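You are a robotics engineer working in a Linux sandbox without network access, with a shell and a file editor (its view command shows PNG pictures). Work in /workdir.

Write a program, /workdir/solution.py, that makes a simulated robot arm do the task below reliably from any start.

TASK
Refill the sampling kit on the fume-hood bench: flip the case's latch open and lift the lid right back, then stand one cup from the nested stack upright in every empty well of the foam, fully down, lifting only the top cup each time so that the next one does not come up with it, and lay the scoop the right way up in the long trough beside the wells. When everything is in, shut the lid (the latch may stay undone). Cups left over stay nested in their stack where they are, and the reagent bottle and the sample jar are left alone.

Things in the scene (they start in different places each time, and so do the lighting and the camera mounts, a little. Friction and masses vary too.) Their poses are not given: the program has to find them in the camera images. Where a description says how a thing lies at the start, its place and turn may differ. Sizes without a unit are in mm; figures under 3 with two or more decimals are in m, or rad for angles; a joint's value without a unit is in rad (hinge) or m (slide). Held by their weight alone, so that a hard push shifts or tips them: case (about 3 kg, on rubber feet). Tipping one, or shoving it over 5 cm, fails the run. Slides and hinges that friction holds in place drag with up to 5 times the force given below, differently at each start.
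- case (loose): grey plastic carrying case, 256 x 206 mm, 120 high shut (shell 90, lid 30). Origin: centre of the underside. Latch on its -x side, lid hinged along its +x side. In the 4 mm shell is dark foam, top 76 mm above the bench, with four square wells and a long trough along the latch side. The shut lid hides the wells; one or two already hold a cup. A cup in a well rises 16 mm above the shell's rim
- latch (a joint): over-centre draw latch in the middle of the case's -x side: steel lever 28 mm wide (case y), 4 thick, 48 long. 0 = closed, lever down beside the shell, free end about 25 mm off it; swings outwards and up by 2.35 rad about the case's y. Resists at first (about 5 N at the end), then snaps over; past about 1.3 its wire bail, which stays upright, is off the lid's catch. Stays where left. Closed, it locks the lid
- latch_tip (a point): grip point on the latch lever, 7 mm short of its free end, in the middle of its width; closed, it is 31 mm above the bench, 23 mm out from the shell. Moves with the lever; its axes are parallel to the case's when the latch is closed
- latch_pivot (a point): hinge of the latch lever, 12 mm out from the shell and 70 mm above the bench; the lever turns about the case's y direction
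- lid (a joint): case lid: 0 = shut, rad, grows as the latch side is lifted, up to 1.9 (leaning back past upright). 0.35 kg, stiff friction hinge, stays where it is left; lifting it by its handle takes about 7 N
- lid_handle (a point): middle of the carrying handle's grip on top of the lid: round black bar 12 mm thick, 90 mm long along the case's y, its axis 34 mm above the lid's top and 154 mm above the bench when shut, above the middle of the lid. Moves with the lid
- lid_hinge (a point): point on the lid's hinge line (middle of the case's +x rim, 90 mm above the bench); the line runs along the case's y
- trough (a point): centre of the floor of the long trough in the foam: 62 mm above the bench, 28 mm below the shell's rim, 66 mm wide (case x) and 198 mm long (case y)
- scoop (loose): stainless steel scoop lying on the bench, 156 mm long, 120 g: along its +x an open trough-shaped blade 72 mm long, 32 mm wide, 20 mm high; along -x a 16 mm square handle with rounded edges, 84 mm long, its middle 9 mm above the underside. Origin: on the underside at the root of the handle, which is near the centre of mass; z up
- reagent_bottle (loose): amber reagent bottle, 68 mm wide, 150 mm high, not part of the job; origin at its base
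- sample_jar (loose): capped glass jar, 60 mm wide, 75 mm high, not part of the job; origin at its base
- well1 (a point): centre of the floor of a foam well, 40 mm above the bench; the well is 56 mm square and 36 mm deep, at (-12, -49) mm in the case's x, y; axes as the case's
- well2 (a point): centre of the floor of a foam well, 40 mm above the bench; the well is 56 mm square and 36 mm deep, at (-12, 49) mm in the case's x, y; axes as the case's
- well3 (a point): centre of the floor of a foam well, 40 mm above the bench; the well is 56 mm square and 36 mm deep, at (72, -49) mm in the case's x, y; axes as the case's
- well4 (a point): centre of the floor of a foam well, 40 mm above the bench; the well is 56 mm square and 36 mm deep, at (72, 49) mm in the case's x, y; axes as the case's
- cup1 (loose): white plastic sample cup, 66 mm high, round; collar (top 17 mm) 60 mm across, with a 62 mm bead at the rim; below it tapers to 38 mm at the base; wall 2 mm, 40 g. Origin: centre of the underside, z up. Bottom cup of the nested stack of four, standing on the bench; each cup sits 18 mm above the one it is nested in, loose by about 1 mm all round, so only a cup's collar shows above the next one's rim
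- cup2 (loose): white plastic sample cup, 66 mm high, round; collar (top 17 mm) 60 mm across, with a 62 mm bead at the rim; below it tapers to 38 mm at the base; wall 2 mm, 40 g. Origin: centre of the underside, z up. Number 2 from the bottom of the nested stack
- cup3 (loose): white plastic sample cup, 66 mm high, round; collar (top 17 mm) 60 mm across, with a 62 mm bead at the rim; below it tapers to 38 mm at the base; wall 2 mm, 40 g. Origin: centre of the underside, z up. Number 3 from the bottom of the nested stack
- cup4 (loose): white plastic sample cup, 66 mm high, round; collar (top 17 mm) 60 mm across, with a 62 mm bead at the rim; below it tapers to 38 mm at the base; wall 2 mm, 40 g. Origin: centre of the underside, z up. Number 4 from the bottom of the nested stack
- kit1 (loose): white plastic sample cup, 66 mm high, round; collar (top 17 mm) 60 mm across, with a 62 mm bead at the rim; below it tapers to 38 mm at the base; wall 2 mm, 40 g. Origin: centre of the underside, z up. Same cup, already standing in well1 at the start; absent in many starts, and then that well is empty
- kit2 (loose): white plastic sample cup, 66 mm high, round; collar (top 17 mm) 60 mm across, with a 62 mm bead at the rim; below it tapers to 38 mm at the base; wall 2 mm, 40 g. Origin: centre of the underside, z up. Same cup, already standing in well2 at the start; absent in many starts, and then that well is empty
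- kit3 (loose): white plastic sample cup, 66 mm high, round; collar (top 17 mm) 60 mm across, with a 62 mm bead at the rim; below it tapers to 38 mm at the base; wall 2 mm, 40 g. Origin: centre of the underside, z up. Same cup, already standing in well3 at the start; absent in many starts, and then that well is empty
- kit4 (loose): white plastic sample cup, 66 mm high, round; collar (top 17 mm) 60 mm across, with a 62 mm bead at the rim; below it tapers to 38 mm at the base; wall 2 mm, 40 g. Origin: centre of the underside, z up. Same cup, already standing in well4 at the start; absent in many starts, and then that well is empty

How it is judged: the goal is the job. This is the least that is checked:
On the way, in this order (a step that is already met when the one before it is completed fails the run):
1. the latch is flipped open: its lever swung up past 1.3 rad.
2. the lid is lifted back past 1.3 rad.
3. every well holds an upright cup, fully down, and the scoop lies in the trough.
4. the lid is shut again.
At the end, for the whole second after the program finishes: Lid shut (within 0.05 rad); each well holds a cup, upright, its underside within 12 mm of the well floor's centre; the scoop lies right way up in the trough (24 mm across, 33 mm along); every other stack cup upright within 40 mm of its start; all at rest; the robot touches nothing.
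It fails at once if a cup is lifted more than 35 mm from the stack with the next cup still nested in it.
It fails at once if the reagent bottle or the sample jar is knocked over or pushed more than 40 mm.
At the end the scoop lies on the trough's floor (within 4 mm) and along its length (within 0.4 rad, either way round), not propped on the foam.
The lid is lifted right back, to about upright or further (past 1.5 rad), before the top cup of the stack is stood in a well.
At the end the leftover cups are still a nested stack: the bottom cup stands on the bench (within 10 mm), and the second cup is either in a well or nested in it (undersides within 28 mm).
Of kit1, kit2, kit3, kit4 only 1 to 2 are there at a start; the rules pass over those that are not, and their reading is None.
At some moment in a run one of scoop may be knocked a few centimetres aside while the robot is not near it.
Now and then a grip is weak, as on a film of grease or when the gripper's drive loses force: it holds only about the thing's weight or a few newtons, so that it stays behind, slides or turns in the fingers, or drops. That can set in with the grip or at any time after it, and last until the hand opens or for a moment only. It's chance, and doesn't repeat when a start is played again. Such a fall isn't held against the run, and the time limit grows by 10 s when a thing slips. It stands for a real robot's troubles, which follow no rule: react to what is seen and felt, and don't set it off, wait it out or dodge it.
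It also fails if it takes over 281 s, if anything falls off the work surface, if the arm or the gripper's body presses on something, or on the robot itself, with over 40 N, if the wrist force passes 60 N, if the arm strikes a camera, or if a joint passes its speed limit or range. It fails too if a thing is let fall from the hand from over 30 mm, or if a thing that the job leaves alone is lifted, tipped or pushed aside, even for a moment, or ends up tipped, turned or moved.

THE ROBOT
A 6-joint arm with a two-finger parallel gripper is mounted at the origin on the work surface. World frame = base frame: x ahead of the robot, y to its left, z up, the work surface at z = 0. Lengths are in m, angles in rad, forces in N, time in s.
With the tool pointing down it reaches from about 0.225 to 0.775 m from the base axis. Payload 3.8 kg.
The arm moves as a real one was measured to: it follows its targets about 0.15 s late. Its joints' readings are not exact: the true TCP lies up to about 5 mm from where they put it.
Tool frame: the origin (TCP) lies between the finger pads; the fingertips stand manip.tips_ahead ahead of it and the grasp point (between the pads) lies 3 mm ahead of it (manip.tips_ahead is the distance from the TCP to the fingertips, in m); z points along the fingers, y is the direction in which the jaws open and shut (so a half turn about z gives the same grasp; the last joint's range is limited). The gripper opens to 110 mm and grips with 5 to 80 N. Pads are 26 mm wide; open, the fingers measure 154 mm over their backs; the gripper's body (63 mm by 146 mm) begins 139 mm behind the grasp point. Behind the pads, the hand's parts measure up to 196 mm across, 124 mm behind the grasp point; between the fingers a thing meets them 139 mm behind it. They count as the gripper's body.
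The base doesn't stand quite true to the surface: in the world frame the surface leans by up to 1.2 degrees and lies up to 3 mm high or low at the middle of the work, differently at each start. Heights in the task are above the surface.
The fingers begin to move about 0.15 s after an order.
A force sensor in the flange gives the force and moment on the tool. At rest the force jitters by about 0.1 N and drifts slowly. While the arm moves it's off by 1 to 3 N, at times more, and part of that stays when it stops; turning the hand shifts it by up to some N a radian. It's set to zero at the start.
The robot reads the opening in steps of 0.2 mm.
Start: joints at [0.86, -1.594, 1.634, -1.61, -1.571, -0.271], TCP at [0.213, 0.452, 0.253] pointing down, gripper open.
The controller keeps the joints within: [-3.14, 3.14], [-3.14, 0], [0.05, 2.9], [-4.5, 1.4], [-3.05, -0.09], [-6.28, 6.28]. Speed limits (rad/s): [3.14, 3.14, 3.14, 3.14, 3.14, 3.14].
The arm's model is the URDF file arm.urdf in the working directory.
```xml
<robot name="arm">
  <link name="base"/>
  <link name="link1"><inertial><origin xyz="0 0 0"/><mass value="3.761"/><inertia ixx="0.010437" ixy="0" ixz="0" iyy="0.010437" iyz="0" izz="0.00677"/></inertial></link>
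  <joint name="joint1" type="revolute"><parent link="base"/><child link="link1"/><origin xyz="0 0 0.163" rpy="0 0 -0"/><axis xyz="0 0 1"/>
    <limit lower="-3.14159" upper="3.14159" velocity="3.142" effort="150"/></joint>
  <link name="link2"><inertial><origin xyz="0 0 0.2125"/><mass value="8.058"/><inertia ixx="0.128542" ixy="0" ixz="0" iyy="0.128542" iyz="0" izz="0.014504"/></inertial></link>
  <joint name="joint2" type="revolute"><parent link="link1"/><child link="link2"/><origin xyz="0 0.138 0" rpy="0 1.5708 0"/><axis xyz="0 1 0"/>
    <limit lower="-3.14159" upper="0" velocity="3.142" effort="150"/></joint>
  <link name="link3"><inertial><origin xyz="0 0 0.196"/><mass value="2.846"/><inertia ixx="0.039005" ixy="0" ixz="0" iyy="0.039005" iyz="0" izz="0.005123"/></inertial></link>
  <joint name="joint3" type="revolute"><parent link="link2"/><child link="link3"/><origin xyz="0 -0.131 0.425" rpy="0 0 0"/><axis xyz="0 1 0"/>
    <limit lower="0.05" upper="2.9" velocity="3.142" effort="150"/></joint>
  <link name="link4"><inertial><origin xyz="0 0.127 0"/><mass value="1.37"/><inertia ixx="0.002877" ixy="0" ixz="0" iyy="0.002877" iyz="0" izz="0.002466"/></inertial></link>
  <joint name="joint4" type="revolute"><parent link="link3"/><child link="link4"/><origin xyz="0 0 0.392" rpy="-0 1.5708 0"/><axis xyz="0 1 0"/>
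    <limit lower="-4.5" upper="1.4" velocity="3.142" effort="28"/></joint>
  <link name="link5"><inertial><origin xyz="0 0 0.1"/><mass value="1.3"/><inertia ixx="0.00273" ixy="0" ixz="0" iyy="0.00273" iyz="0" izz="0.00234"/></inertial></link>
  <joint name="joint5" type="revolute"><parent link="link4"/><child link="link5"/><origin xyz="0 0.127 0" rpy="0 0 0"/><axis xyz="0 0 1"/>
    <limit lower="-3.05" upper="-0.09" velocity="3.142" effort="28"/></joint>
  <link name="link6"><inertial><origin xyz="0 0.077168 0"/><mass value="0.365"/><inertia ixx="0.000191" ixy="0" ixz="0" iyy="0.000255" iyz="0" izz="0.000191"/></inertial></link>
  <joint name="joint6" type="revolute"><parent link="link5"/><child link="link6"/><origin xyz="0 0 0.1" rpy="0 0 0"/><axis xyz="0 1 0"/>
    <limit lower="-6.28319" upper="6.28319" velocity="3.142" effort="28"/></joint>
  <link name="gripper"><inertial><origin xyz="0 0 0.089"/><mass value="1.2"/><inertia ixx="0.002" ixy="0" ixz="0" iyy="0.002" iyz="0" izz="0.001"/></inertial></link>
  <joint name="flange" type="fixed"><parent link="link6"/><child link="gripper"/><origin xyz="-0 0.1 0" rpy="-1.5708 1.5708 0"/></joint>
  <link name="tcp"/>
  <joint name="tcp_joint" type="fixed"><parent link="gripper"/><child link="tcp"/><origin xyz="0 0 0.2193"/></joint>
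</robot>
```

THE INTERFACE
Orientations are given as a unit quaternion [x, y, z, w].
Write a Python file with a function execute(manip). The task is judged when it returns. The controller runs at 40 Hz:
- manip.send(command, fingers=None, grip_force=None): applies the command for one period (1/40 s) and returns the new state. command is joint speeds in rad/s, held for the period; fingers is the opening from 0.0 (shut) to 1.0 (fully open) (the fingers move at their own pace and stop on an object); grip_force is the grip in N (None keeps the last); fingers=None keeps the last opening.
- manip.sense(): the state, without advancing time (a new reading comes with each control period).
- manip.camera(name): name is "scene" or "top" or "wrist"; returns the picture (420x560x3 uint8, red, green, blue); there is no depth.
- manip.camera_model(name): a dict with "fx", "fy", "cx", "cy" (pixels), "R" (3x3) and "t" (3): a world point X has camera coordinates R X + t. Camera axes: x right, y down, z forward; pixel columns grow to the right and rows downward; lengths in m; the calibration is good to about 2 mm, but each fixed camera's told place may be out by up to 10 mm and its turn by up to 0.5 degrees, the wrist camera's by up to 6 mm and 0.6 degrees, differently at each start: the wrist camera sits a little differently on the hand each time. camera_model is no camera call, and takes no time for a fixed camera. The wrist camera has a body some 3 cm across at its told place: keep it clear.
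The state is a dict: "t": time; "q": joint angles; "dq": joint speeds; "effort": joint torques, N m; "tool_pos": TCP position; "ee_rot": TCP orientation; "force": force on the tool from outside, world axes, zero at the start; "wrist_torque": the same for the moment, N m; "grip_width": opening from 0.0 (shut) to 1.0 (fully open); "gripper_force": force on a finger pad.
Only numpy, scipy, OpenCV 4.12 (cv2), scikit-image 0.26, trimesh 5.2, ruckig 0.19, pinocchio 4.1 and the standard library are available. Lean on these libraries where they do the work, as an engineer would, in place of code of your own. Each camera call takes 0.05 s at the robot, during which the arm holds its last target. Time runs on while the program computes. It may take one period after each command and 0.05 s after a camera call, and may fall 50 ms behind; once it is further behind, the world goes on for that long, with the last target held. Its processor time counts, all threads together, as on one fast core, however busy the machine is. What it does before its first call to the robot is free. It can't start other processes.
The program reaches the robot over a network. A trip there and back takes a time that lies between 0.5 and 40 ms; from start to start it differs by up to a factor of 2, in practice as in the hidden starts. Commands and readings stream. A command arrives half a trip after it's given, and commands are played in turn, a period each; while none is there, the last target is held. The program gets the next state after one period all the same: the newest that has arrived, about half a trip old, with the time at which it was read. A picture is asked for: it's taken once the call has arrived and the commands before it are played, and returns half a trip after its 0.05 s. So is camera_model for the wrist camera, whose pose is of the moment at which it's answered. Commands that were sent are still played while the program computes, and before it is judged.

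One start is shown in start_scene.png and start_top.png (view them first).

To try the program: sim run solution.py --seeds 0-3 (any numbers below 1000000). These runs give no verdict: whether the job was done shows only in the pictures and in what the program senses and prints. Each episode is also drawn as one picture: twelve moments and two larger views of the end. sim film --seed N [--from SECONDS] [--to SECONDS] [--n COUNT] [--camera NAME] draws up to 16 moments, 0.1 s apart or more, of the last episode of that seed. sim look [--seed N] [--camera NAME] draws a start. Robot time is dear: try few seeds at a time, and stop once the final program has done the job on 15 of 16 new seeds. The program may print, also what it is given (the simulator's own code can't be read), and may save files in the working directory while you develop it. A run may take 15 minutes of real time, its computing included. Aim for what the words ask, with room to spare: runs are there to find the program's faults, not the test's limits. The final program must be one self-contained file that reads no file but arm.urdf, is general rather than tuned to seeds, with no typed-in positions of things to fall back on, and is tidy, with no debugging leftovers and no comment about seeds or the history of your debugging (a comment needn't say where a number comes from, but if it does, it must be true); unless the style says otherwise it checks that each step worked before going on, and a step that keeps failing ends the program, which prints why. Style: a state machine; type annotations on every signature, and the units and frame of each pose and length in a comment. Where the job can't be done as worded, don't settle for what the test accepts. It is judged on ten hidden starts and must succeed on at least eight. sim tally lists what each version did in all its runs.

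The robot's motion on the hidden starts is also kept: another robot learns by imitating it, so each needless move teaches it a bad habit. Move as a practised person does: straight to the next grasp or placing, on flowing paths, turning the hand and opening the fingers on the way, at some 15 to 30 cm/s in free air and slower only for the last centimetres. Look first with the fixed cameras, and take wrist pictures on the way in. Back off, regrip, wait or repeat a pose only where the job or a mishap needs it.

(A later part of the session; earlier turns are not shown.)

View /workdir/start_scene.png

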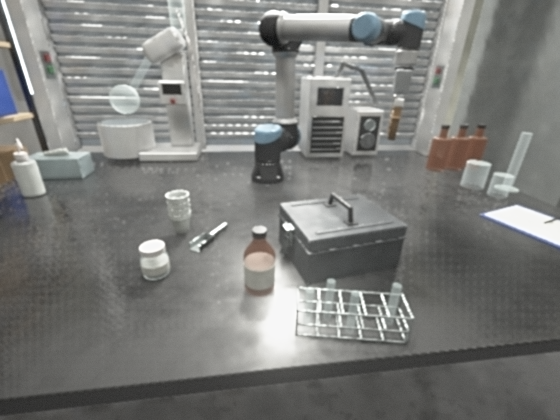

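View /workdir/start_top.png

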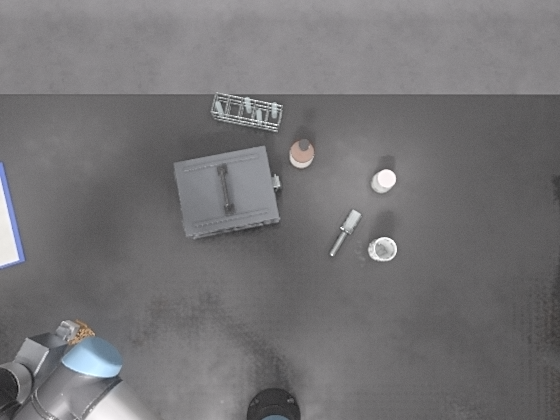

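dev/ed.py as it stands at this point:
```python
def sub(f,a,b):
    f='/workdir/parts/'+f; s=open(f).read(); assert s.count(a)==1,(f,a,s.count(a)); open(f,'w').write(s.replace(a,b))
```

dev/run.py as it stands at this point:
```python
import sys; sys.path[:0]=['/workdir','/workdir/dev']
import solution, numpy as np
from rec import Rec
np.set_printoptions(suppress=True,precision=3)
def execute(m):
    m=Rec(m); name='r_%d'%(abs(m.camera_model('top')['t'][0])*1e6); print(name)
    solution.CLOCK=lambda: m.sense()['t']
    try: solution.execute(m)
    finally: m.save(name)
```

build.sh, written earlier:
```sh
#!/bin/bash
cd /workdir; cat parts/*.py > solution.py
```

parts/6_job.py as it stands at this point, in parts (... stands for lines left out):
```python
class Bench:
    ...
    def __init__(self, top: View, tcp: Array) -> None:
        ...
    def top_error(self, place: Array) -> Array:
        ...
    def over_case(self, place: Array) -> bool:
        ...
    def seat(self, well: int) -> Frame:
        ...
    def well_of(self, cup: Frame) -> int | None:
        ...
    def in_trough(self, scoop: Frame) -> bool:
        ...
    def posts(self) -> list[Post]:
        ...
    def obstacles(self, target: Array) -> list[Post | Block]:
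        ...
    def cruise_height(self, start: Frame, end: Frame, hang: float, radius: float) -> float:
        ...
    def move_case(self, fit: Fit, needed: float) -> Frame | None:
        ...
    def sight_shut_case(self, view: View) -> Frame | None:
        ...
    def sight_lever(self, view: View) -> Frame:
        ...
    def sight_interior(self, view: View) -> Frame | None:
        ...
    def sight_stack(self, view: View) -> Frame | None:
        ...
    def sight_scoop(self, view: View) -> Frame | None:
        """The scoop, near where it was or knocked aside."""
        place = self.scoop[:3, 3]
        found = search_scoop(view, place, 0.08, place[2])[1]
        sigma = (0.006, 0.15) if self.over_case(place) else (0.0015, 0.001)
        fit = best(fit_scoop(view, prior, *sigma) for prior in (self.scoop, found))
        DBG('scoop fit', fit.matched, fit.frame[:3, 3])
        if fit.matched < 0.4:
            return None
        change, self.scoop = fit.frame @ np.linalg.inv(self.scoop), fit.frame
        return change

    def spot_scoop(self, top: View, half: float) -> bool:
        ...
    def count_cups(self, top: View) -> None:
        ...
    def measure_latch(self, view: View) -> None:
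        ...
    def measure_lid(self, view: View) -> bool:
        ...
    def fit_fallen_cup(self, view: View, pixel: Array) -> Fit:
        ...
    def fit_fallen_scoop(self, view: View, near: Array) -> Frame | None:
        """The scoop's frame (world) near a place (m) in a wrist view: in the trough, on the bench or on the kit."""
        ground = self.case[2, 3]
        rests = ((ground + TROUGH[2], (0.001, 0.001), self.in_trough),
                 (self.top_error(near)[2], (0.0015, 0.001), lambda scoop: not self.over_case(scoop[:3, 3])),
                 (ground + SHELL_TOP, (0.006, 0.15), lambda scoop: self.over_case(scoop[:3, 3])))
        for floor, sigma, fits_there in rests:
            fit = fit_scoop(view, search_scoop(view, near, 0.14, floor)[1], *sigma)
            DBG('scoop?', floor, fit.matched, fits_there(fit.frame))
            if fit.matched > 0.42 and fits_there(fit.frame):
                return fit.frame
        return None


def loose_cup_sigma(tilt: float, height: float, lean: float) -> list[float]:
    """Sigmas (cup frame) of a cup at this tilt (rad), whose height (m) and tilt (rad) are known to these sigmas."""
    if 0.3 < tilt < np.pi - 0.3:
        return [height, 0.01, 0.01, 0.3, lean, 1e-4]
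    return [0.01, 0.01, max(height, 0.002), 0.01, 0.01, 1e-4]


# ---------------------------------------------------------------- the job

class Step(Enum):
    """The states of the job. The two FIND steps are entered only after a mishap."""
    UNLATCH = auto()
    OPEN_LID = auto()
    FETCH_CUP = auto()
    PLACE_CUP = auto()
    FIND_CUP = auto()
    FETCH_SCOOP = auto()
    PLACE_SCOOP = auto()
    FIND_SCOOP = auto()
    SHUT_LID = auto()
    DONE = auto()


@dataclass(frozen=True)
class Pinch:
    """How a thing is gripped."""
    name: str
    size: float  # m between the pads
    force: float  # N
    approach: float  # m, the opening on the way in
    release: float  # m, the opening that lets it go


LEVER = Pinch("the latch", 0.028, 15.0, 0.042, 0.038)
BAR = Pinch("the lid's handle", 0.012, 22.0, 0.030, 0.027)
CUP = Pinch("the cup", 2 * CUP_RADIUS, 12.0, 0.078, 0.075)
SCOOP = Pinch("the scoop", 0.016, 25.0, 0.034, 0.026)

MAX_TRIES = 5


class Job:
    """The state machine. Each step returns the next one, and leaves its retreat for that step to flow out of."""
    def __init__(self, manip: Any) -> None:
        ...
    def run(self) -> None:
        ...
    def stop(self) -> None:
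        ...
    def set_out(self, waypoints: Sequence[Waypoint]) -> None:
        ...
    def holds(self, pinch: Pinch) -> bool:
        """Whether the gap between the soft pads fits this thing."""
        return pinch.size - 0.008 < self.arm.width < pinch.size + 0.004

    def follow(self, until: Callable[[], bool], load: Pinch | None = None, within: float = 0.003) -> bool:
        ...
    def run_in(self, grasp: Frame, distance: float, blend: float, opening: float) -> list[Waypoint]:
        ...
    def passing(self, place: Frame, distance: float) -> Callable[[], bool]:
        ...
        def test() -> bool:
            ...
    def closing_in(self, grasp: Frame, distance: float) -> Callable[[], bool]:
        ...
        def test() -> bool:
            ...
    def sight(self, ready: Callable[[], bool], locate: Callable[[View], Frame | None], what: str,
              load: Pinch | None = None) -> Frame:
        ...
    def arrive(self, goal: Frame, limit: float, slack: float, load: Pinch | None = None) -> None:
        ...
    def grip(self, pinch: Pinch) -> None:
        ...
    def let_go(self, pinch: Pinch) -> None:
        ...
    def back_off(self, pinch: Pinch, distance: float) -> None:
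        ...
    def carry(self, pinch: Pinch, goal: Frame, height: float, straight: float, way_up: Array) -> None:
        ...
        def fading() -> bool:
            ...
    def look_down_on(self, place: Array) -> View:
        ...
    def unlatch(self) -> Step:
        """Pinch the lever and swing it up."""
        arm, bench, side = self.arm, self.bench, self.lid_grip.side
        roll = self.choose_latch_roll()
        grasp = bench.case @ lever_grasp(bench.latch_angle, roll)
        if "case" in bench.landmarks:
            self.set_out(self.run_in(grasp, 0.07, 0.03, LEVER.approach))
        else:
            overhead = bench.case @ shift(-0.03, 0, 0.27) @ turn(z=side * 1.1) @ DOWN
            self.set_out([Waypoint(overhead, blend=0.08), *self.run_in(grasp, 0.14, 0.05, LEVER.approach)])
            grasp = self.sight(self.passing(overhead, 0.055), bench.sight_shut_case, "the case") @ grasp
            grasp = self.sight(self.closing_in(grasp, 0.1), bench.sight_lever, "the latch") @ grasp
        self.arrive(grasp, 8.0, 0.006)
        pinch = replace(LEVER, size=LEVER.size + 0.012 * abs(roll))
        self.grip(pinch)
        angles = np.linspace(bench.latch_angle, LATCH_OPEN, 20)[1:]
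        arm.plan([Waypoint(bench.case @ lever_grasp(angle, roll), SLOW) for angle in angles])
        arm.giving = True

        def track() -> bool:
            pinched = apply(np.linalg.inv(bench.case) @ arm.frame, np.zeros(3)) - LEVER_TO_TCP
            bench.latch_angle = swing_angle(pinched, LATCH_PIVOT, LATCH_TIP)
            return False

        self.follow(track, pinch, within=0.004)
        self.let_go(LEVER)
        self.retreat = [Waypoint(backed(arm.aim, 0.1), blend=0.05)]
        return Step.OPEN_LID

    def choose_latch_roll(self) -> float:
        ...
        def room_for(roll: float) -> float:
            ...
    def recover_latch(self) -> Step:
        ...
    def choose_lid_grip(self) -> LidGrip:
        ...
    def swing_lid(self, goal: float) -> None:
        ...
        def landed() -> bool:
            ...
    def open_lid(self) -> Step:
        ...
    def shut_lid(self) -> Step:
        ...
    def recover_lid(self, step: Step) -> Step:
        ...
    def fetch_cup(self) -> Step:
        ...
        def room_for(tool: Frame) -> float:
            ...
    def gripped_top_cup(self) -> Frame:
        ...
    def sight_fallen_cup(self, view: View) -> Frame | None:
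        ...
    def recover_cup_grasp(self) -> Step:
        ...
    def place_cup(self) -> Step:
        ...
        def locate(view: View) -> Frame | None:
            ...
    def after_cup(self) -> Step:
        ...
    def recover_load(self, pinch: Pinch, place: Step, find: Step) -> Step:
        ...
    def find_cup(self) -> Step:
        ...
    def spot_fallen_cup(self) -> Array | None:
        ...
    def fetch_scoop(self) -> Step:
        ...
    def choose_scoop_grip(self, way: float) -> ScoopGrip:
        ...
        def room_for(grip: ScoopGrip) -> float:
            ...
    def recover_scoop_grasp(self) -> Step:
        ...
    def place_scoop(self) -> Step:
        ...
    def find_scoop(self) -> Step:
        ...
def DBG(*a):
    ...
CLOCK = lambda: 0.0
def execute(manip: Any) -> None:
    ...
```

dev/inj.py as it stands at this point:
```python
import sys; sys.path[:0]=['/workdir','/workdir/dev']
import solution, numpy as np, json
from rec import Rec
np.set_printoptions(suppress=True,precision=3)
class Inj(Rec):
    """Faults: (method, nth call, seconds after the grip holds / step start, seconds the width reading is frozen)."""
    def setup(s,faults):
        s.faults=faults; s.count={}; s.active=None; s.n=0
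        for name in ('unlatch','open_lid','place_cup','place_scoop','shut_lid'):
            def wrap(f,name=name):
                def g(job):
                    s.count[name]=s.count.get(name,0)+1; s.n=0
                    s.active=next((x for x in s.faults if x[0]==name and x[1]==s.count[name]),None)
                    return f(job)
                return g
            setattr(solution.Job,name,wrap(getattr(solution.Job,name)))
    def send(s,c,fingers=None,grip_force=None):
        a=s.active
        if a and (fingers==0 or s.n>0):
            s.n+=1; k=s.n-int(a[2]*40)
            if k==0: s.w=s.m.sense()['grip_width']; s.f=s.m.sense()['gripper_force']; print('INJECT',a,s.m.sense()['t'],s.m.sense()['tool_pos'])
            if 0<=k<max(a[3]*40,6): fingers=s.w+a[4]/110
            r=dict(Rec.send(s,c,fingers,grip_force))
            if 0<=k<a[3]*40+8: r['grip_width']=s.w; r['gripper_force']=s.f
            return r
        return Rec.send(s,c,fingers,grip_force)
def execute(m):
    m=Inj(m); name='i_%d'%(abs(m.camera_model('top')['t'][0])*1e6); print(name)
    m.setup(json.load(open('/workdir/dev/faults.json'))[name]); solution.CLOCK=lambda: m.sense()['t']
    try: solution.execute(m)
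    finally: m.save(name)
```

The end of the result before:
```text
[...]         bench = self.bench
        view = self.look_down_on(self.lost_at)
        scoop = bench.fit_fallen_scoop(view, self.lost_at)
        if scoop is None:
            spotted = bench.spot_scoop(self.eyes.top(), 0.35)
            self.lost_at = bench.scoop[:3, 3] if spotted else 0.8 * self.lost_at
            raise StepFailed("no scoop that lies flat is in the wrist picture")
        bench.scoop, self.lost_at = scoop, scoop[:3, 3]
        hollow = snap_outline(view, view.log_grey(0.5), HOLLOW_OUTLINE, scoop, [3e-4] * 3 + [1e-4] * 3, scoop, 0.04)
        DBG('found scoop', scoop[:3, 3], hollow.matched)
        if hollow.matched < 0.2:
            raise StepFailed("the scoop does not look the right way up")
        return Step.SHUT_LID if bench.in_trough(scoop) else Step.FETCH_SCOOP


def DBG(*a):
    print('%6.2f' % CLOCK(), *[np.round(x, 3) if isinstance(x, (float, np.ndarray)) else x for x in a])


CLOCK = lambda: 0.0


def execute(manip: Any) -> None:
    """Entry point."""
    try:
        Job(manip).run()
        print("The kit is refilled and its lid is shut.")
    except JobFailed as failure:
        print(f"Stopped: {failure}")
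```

```bash
cd /workdir/dev; python3 - <<'E'
from ed import sub
sub('6_job.py','''    size: float  # m between the pads
''','''    gaps: tuple[float, float]  # m, the least and the most between the soft pads while they hold it
''')
sub('6_job.py','''LEVER = Pinch("the latch", 0.028, 15.0, 0.042, 0.038)
BAR = Pinch("the lid's handle", 0.012, 22.0, 0.030, 0.027)
CUP = Pinch("the cup", 2 * CUP_RADIUS, 12.0, 0.078, 0.075)
SCOOP = Pinch("the scoop", 0.016, 25.0, 0.034, 0.026)''','''LEVER = Pinch("the latch", (0.020, 0.036), 15.0, 0.042, 0.038)
BAR = Pinch("the lid's handle", (0.004, 0.016), 22.0, 0.030, 0.027)
CUP = Pinch("the cup", (0.053, 0.066), 12.0, 0.078, 0.075)
SCOOP = Pinch("the scoop", (0.008, 0.020), 25.0, 0.034, 0.026)''')
sub('6_job.py','''        """Whether the gap between the soft pads fits this thing."""
        return pinch.size - 0.008 < self.arm.width < pinch.size + 0.004''','''        """Whether the gap between the fingers fits this thing."""
        return pinch.gaps[0] < self.arm.width < pinch.gaps[1]''')
sub('6_job.py','''        pinch = replace(LEVER, size=LEVER.size + 0.012 * abs(roll))
        self.grip(pinch)
''','''        self.grip(LEVER)
''')
sub('6_job.py','self.follow(track, pinch, within=0.004)','self.follow(track, LEVER, within=0.004)')
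sub('6_job.py','''        if fit.matched < 0.4:
            return None
        change, self.scoop''','''        if fit.matched < 0.33:
            return None
        change, self.scoop''')
sub('6_job.py','fit.matched > 0.42 and fits_there','fit.matched > 0.38 and fits_there')
E
cd ..; cat build.sh; ./build.sh
cat > dev/faults.json <<'E'
{"i_11411":[["open_lid",1,0.8,0.9,20],["place_cup",1,1.3,0.2,12],["place_scoop",1,1.4,0.2,12]],
 "i_5394":[["place_cup",1,0.45,0.2,12],["place_cup",2,1.45,0.2,12],["shut_lid",1,0.9,0.9,20]]}
E
sim run dev/run.py --seeds 129; sim run dev/inj.py --seeds 3,4
```

```text
#!/bin/bash
cd /workdir; cat parts/*.py > solution.py
seed 129: ran (43.61 s, 0.18 s of it while the program computed)
  peaks (forces smoothed over 0.04 s; joint_speed as a share of its limit): {'wrist_N': 25.74, 'joint_speed': 0.57}
  printed:
    r_21696
      0.23 LidGrip(widest=1.8, lean=0.25, side=1)
      0.23 latch roll -0.42 0.015
      2.41 case fit 0.73
      2.41 the case [ 5.1   -5.805  6.176]
      3.56 case fit 0.637
      3.56 the latch [-0.549 -1.005 -0.105]
      4.58 grip the latch 33.37 [ 8.042 -1.014  5.529]
      5.81 let go [-0.433 -8.804 -4.917]
      6.06 next OPEN_LID
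      7.54 case fit 0.652
      7.54 the lid [ 0.158 -0.229  0.821]
      8.62 grip the lid's handle 9.061 [-4.68   6.635  6.719]
     10.72 swing [ 4.  6. 13. 13. 12. 13. 15. 16. 16. 17. 14.] [1.543 1.58  4.708]
     10.72 let go [ 5.94  -3.21   9.962]
     11.02 next FETCH_CUP
     11.02 room 0.038
     14.44 rim fit 0.933 [ 0.648 -0.308  0.127]
     14.44 the cup [ 2.034 -1.056 -0.342]
     15.37 wells [ 0.613  0.594 -0.241 -0.213]
     15.67 grip the cup 58.564 [-1.073  0.755  0.092]
     15.72 depth 10.746 0.661
     15.72 next PLACE_CUP
    PLACE_CUP: the grip on the cup faded
     16.04 let go [ 0.192 -0.091 -0.465]
     16.64 grip the cup 56.796 [ 0.099 -0.129  0.387]
     16.64 next PLACE_CUP
     18.77 case fit 0.555
     18.77 the well [2.348 4.933 0.964]
     19.75 let go [-0.379 -0.255 -0.271]
     20.07 cup in well 0.7 [-0.657 -0.477  2.367]
     20.07 next FETCH_CUP
     20.07 room 0.024
     21.93 rim fit 0.856 [ 0.649 -0.308  0.11 ]
     21.93 the cup [ 1.426 -0.065  0.916]
     22.88 scoop top 1.136 [-0.416 -0.016 -0.221]
     23.18 grip the cup 56.796 [-0.113  0.194  0.192]
     23.23 depth 10.824 0.729
     23.23 next PLACE_CUP
    PLACE_CUP: the grip on the cup faded
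     24.16 let go [-0.241 -0.169  4.364]
     24.78 grip the cup 56.575 [ 0.27  -0.008  0.827]
     24.78 next PLACE_CUP
     26.93 case fit 0.669
     26.93 the well [-0.511  1.123  0.765]
     27.88 let go [-0.277 -0.819 -0.481]
     28.23 cup in well 0.733 [-0.125 -0.189  1.077]
     28.23 next FETCH_SCOOP
     28.29 scoop top 1.156 [ 1.513 -3.532 -0.002]
     28.29 scoop grasp ScoopGrip(along=0.018, pitch=0, roll=0) 0.0 0.069
     30.29 scoop fit 0.664 [ 0.511 -0.206  0.007]
     30.29 the scoop [-1.055  3.842 -0.046]
     31.59 grip the scoop 12.155 [0.155 0.928 0.166]
     31.59 next PLACE_SCOOP
     34.52 let go [-0.47   0.24  -0.507]
     34.84 scoop in trough 0.64 [ 1.388 -0.288 -0.022]
     34.84 next SHUT_LID
     38.39 grip the lid's handle 7.735 [-1.951 -2.003  2.519]
     41.04 swing [10.  9.  9.  9. 11. 10.  8.  5.  6.  6.  6.] [-3.886  2.748  9.407]
     41.04 let go [-7.138  1.323 12.206]
     42.31 lid 0.0 0.007 [0.65 0.66 0.34 0.25 0.05]
     42.31 next DONE
    The kit is refilled and its lid is shut.
seed 129 drawn, picture: /workdir/pics/film_49_129.png
1 run
seed 3: ran (20.37 s, 0.43 s of it while the program computed)
  peaks (forces smoothed over 0.04 s; joint_speed as a share of its limit): {'wrist_N': 17.52, 'joint_speed': 0.39}
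  printed:
    i_11411
      0.23 LidGrip(widest=1.8, lean=0.25, side=1)
      0.23 latch roll 0 0.087
      2.09 case fit 0.76
      2.09 the case [-0.167  3.149  0.839]
      3.24 case fit 0.643
      3.24 the latch [0.138 0.099 0.069]
      4.29 grip the latch 25.635 [-1.205  0.01   1.306]
      5.52 let go [-2.596 -9.856 -1.614]
      5.77 next OPEN_LID
      7.27 case fit 0.742
      7.27 the lid [-2.335  0.294 -0.14 ]
      8.34 grip the lid's handle 9.061 [-0.798 -2.771 -0.747]
    INJECT ['open_lid', 1, 0.8, 0.9, 20] 8.7917 [0.563 0.187 0.176]
     10.44 swing [ 1.  4. 13. 13. 10. 10. 14. 15. 19. 12. 12.] [0.68  0.503 3.752]
     10.44 let go [ 4.947 -1.728  6.089]
     10.74 next FETCH_CUP
     10.74 room 0.171
     13.85 rim fit 0.978 [ 0.414 -0.159  0.119]
     13.85 the cup [-0.092  2.445 -2.364]
     14.80 wells [ 0.675 -0.304  0.685 -0.17 ]
     15.10 grip the cup 58.122 [-0.465  0.48   0.569]
     15.16 depth 11.76 0.741
     15.16 next PLACE_CUP
    INJECT ['place_cup', 1, 1.3, 0.2, 12] 16.4333 [ 0.449 -0.016  0.222]
    PLACE_CUP: the cup slipped
     17.08 let go [ 0.682  2.014 -0.121]
     17.56 next FIND_CUP
     19.07 fallen None [348.582  67.278] (0.5955056179775281, array([[0.887, 0.373, 0.272],
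           [0.554, 0.1  , 0.102]]))
     19.07 next FETCH_CUP
     19.07 room -0.005
    Stopped: the cup cannot be reached without pushing something
seed 4: ran (49.71 s, 0.36 s of it while the program computed)
  peaks (forces smoothed over 0.04 s; joint_speed as a share of its limit): {'wrist_N': 14.82, 'joint_speed': 0.65}
  printed:
    i_5394
      0.21 LidGrip(widest=1.8, lean=0.55, side=1)
      0.21 latch roll 0 0.191
      1.74 case fit 0.666
      1.74 the case [8.634 1.793 5.134]
      2.92 case fit 0.893
      2.92 the latch [ 0.409 -0.119  0.129]
      3.97 grip the latch 25.635 [-5.646 -0.056  3.528]
      5.19 let go [-4.137 -9.632 -1.338]
      5.44 next OPEN_LID
      6.94 case fit 0.764
      6.94 the lid [-2.038  0.571  0.703]
      8.04 grip the lid's handle 9.282 [-3.237 -4.706  1.024]
     10.14 swing [ 1.  5. 12. 12. 11. 11. 12. 10. 10.  9.  7.] [ 0.796 -1.057  2.382]
     10.14 let go [ 4.853 -2.006  3.676]
     10.42 next FETCH_CUP
     10.42 room 0.158
     14.15 rim fit 0.9 [ 0.512 -0.234  0.129]
     14.15 the cup [  7.099 -10.593   4.725]
     15.15 wells [-0.32  -0.367  0.711  0.687]
     15.45 grip the cup 58.564 [-0.324  1.142 -0.805]
     15.51 depth 10.156 0.729
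     15.51 next PLACE_CUP
    PLACE_CUP: the grip on the cup faded
     15.83 let go [-0.114 -0.039 -0.434]
    INJECT ['place_cup', 1, 0.45, 0.2, 12] 15.9333 [ 0.512 -0.234  0.14 ]
     16.41 grip the cup 57.238 [-0.218 -0.121  0.477]
     16.41 next PLACE_CUP
    INJECT ['place_cup', 2, 1.45, 0.2, 12] 17.8333 [ 0.537 -0.041  0.226]
    PLACE_CUP: the cup slipped
     18.46 let go [-0.189  1.233 -0.79 ]
     18.93 next FIND_CUP
     20.12 fallen None [219.849  57.959] (0.6292134831460674, array([[ 0.947, -0.236,  0.216],
           [ 0.646,  0.037,  0.041]]))
     20.12 next FETCH_CUP
     20.12 room 0.033
     21.77 fallen fit 0.596
     21.77 the cup [-1.178 -6.477 -2.738]
     22.97 grip the cup 58.122 [ 0.133 -0.573  0.679]
     22.97 next PLACE_CUP
     25.09 case fit 0.73
     25.09 the well [ 5.439  0.241 -0.683]
     26.34 let go [-0.006  0.238 -0.623]
     26.68 cup in well 0.506 [-1.883  1.45   2.533]
     26.68 next FETCH_CUP
     26.68 room 0.149
     29.05 rim fit 0.922 [ 0.513 -0.236  0.112]
     29.05 the cup [ 0.68  -1.147  1.143]
     30.01 scoop top 1.176 [ 4.394 -8.641  2.988]
     30.31 grip the cup 57.017 [-0.389  0.692 -0.034]
     30.36 depth 10.094 0.845
     30.36 next PLACE_CUP
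     32.96 case fit 0.758
     32.96 the well [-2.017  2.904  1.868]
     34.03 let go [-0.275 -0.04  -0.224]
     34.37 cup in well 0.798 [-0.659  0.456  2.177]
     34.37 next FETCH_SCOOP
     34.42 scoop top 1.143 [-0.31   2.457 -0.02 ]
     34.42 scoop grasp ScoopGrip(along=0.018, pitch=0, roll=0) 3.142 0.088
     36.65 scoop fit 0.653 [ 0.441 -0.07   0.008]
     36.65 the scoop [-3.777 -2.361  0.478]
     37.92 grip the scoop 13.039 [-1.167 -0.348  1.294]
     37.92 next PLACE_SCOOP
     40.62 let go [-0.084 -0.827 -0.722]
     40.95 scoop in trough 0.638 [0.033 0.231 0.137]
     40.95 next SHUT_LID
     44.42 grip the lid's handle 8.177 [-1.906  0.433  1.163]
    INJECT ['shut_lid', 1, 0.9, 0.9, 20] 45.0 [0.552 0.436 0.227]
     47.10 swing [10. 10.  7.  6.  5.  6.  8.  6.  6.  6.  6.] [-0.184  4.588  7.4  ]
     47.10 let go [-5.074  1.766  6.977]
     48.36 lid 0.0 -0.005 [0.69 0.52 0.29 0.21 0.16]
     48.36 next DONE
    The kit is refilled and its lid is shut.
seed 3 drawn, picture: /workdir/pics/film_51_3.png
seed 4 drawn, picture: /workdir/pics/film_51_4.png
2 run
```

View /workdir/pics/film_51_3.png

```bash
cd /workdir/dev; cat rec.py; python3 - <<'E'
import pickle,numpy as np
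d=pickle.load(open('../data/r_21696.pkl','rb'))
print(type(d), d.keys() if isinstance(d,dict) else len(d))
log=d['log'] if isinstance(d,dict) else d[0]
for l in log:
    s=l[2]
    if 15.4<s['t']<16.9 or 22.9<s['t']<25: print(round(s['t'],2), round(s['grip_width']*110,1), round(s['gripper_force'],1), round(s['tool_pos'][2]*1e3,1), np.round(s['force'],1))
E
```

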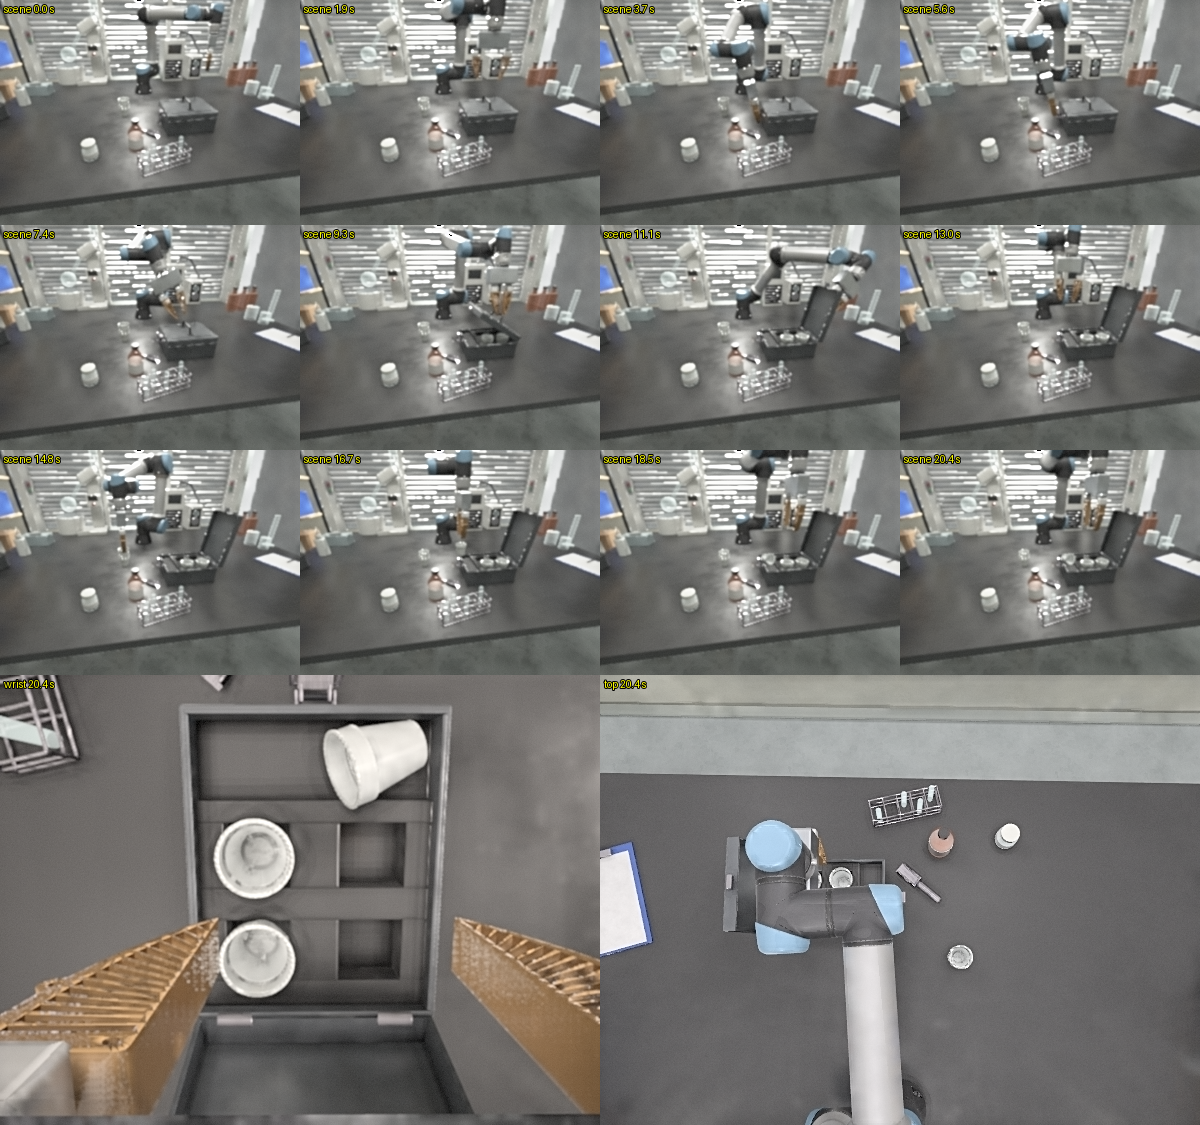

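```text
import pickle,time,numpy as np
class Rec:
    def __init__(s,m): s.m=m; s.log=[]; s.pics=[]; s.tips_ahead=m.tips_ahead; s.models={}; s.tag=''
    def send(s,c,fingers=None,grip_force=None):
        r=s.m.send(c,fingers,grip_force); s.log.append((np.array(c),fingers,r)); return r
    def sense(s): return s.m.sense()
    def camera(s,n):
        a=s.m.sense(); im=s.m.camera(n); b=s.m.sense(); s.pics.append(dict(name=n,im=im,a=a,b=b,i=len(s.log),tag=s.tag)); return im
    def camera_model(s,n):
        r=s.m.camera_model(n); s.models.setdefault(n,(r,s.m.sense())); return r
    def save(s,name):
        pickle.dump(dict(log=s.log,pics=s.pics,models=s.models),open('/workdir/data/%s.pkl'%name,'wb'))
<class 'dict'> dict_keys(['log', 'pics', 'models'])
15.42 78.0 0.0 137.8 [-2.8  3.5  0.4]
15.44 78.0 0.0 137.5 [-2.8  3.7  0.5]
15.47 78.0 0.0 137.3 [-2.7  3.9  0.3]
15.49 78.0 0.0 137.2 [-2.9  4.1  0.2]
15.52 78.0 0.0 137.2 [-2.8  4.1  0.2]
15.54 74.9 0.0 137.1 [-2.9  4.   0.3]
15.57 69.0 0.0 137.0 [-3.1  4.2  0.5]
15.59 61.0 0.4 137.0 [-3.1  4.1  0.5]
15.62 58.6 12.0 137.0 [-3.1  4.3  0.4]
15.64 58.6 12.0 137.0 [-3.   3.8  0.3]
15.67 58.6 12.0 137.0 [-2.9  4.1  0.5]
15.74 58.6 12.0 137.0 [-2.7  3.9  0.5]
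15.77 58.6 12.0 137.0 [-3.2  4.   0.6]
15.79 57.5 8.9 137.0 [-2.8  4.   0.6]
15.82 58.8 3.5 137.0 [-2.9  4.2  0.3]
15.84 59.9 1.5 137.0 [-2.9  4.3  0.1]
15.87 60.1 1.2 137.1 [-2.9  4.2 -0.3]
15.89 60.3 1.0 137.2 [-3.   4.1 -0.2]
15.92 60.3 1.0 137.4 [-2.4  3.6  0.1]
15.94 60.3 0.9 137.4 [-2.7  3.9 -0.1]
15.97 60.3 0.9 137.5 [-2.9  3.9  0.1]
15.99 60.3 0.9 137.6 [-2.7  4.   0.1]
16.02 60.3 0.9 137.6 [-2.7  4.  -0. ]
16.04 60.3 0.9 137.6 [-3.   3.9 -0.1]
16.07 60.3 0.9 137.7 [-2.8  4.  -0.1]
16.09 60.3 0.9 137.6 [-2.8  3.9 -0. ]
16.12 60.3 0.9 137.6 [-2.9  4.3  0. ]
16.14 60.3 0.9 137.6 [-2.7  3.8  0.2]
16.17 60.3 0.9 137.6 [-2.7  3.9 -0.1]
16.19 60.3 0.9 137.7 [-2.8  3.9 -0.1]
16.22 63.2 0.0 137.6 [-2.9  3.9 -0.2]
16.24 68.1 0.0 137.6 [-2.7  4.1 -0.1]
16.27 70.9 0.0 137.7 [-2.9  4.1  0.1]
16.29 72.5 0.0 137.6 [-2.9  3.9 -0.1]
16.32 73.6 0.0 137.6 [-2.8  4.  -0.1]
16.34 74.0 0.0 137.6 [-2.7  4.1 -0.1]
16.37 74.5 0.0 137.6 [-2.8  4.   0. ]
16.39 74.7 0.0 137.7 [-2.8  4.   0.1]
16.42 74.9 0.0 137.6 [-2.7  3.8 -0.3]
16.44 74.9 0.0 137.6 [-2.7  3.9 -0. ]
16.47 74.9 0.0 137.6 [-2.6  3.7 -0.1]
16.49 74.9 0.0 137.6 [-2.7  3.8 -0.2]
16.52 72.0 0.0 137.5 [-2.7  4.1 -0. ]
16.54 65.9 0.0 137.5 [-2.8  4.   0. ]
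16.57 58.1 8.4 137.5 [-3.   3.9 -0.3]
16.59 56.8 12.0 137.4 [-2.8  3.9  0.6]
16.62 56.8 12.0 137.3 [-3.1  3.9  0.8]
16.64 56.8 12.0 137.3 [-2.8  4.   1. ]
16.67 56.8 12.0 137.3 [-3.2  3.8  1.2]
16.69 56.8 12.0 137.3 [-3.   3.7  1.5]
16.72 56.8 12.0 137.3 [-3.1  3.9  1.6]
16.74 56.8 12.0 137.2 [-3.   3.9  1.5]
16.77 56.8 12.0 137.2 [-2.8  3.9  0.5]
16.79 56.8 12.0 137.3 [-2.6  4.  -0. ]
16.82 56.8 12.0 137.4 [-2.6  3.8 -0.7]
16.84 56.8 12.0 137.6 [-2.7  4.2 -0.8]
16.87 56.8 12.0 138.1 [-2.5  4.  -1. ]
16.89 56.8 12.0 138.7 [-2.9  3.9 -1.1]
22.91 78.0 0.0 120.9 [-2.9  4.  -0.3]
22.93 78.0 0.0 120.6 [-2.7  4.1  0.1]
22.96 78.0 0.0 120.4 [-2.6  4.1  0.1]
22.98 78.0 0.0 120.2 [-2.8  3.7  0. ]
23.01 78.0 0.0 120.1 [-2.6  3.9  0.3]
23.03 78.0 0.0 120.0 [-2.9  4.1 -0.1]
23.06 74.9 0.0 120.0 [-3.   4.   0.1]
23.08 69.0 0.0 119.9 [-3.2  3.9  0.2]
23.11 61.0 0.5 119.9 [-4.   3.8  1. ]
23.13 56.8 12.0 119.9 [-3.2  4.3  0.6]
23.16 56.8 12.0 119.9 [-3.3  3.8  0.7]
23.18 56.8 12.0 119.9 [-3.1  3.8  0.6]
23.26 56.8 12.0 119.9 [-2.9  3.8  0.7]
23.28 56.8 12.0 119.9 [-2.9  3.9  0.8]
23.31 56.8 12.0 119.9 [-2.9  3.7  0.6]
23.33 56.8 12.0 119.9 [-3.   4.   0.3]
23.36 56.8 12.0 120.0 [-2.7  3.6 -0.1]
23.38 56.8 12.0 120.0 [-2.9  3.8 -0.6]
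23.41 56.8 12.0 120.2 [-3.2  3.8 -0.7]
23.43 56.8 12.0 120.4 [-3.   4.  -0.6]
23.46 57.9 5.5 120.9 [-2.6  4.1 -0.4]
23.48 57.9 4.3 121.6 [-3.   4.3 -0.8]
23.51 56.4 12.0 122.3 [-2.9  4.  -0.9]
23.53 56.4 12.0 123.2 [-2.7  4.  -0.3]
23.56 56.4 12.0 124.0 [-2.4  3.7 -0.3]
23.58 56.4 12.0 124.7 [-2.5  4.2 -0.1]
23.61 56.4 12.0 125.1 [-2.7  4.3 -0.3]
23.63 56.4 12.0 125.5 [-2.6  4.2 -0.4]
23.66 56.4 12.0 125.7 [-2.5  4.2 -0.7]
23.68 56.4 12.0 125.9 [-2.1  4.2 -0.8]
23.71 56.4 12.0 126.0 [-2.5  3.9 -0.7]
23.73 56.4 12.0 126.0 [-2.6  3.8 -0.7]
23.76 56.4 12.0 126.0 [-2.2  3.9 -0.8]
23.78 56.4 12.0 126.0 [-2.3  4.1 -0.6]
23.81 56.4 12.0 126.0 [-2.2  4.  -0.4]
23.83 56.4 12.0 125.8 [-2.3  3.9 -0.7]
23.86 56.4 12.0 125.6 [-2.2  3.9 -0.3]
23.88 56.4 12.0 125.3 [-2.3  3.9 -0.2]
23.91 56.4 12.0 124.8 [-2.3  3.9 -0.2]
23.93 56.4 12.0 124.3 [-2.6  3.9 -0.3]
23.96 56.4 12.0 123.8 [-2.6  4.1 -0.5]
23.98 56.4 12.0 123.2 [-2.5  3.9 -0.5]
24.01 56.4 12.0 122.6 [-2.7  3.9 -0.6]
24.03 56.4 12.0 122.1 [-2.5  4.  -0.3]
24.06 56.4 12.0 121.5 [-2.6  4.  -0.9]
24.08 56.4 12.0 121.1 [-3.1  3.8  2.7]
24.11 56.4 12.0 120.9 [-3.3  3.7  4.3]
24.13 56.4 12.0 120.9 [-3.6  3.7  4.9]
24.16 56.4 12.0 120.8 [-3.5  3.9  5.7]
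24.18 56.4 12.0 120.7 [-3.6  4.   6.1]
24.21 56.4 12.0 120.7 [-3.5  4.   6. ]
24.23 56.4 12.0 120.8 [-3.5  3.8  5.2]
24.26 56.4 12.0 120.9 [-3.8  3.8  4.3]
24.28 56.4 12.0 121.0 [-3.7  3.7  3.7]
24.31 56.4 12.0 121.0 [-3.4  3.8  3.5]
24.33 59.4 0.5 121.1 [-3.2  3.8  1.2]
24.36 65.2 0.0 121.0 [-2.8  3.8 -0.2]
24.38 69.2 0.0 120.9 [-2.8  4.  -0.1]
24.41 71.6 0.0 120.8 [-2.9  3.7  0.1]
24.43 72.9 0.0 120.8 [-2.8  3.9 -0.1]
24.46 73.8 0.0 120.8 [-2.7  3.7 -0.1]
24.48 74.3 0.0 120.8 [-3.   3.6 -0.2]
24.51 74.5 0.0 120.8 [-2.8  3.8 -0.2]
24.53 74.7 0.0 120.8 [-2.8  3.9  0.1]
24.56 74.9 0.0 120.8 [-2.8  3.9  0.2]
24.58 74.9 0.0 120.8 [-2.7  4.   0.3]
24.61 74.9 0.0 120.7 [-2.8  3.7  0. ]
24.63 74.9 0.0 120.7 [-2.5  3.9 -0.1]
24.66 72.0 0.0 120.6 [-2.8  3.8  0.2]
24.68 65.9 0.0 120.6 [-2.7  4.3 -0.1]
24.71 58.1 4.8 120.5 [-3.6  3.6 -0.2]
24.73 56.6 12.0 120.4 [-3.   4.   1.2]
24.76 56.6 12.0 120.4 [-2.9  3.8  1.5]
24.78 56.6 12.0 120.4 [-2.9  4.   1.7]
24.81 56.6 12.0 120.3 [-3.1  3.7  2.2]
24.83 56.6 12.0 120.3 [-3.1  3.8  2.3]
24.86 56.6 12.0 120.2 [-2.9  3.9  2.4]
24.88 56.6 12.0 120.3 [-2.7  3.9  2.2]
24.91 56.6 12.0 120.3 [-2.8  3.8  2.2]
24.93 56.6 12.0 120.4 [-2.8  3.9  1.6]
24.96 56.6 12.0 120.5 [-2.8  3.9  0.2]
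24.98 56.6 12.0 120.7 [-2.4  4.1 -0.9]
```

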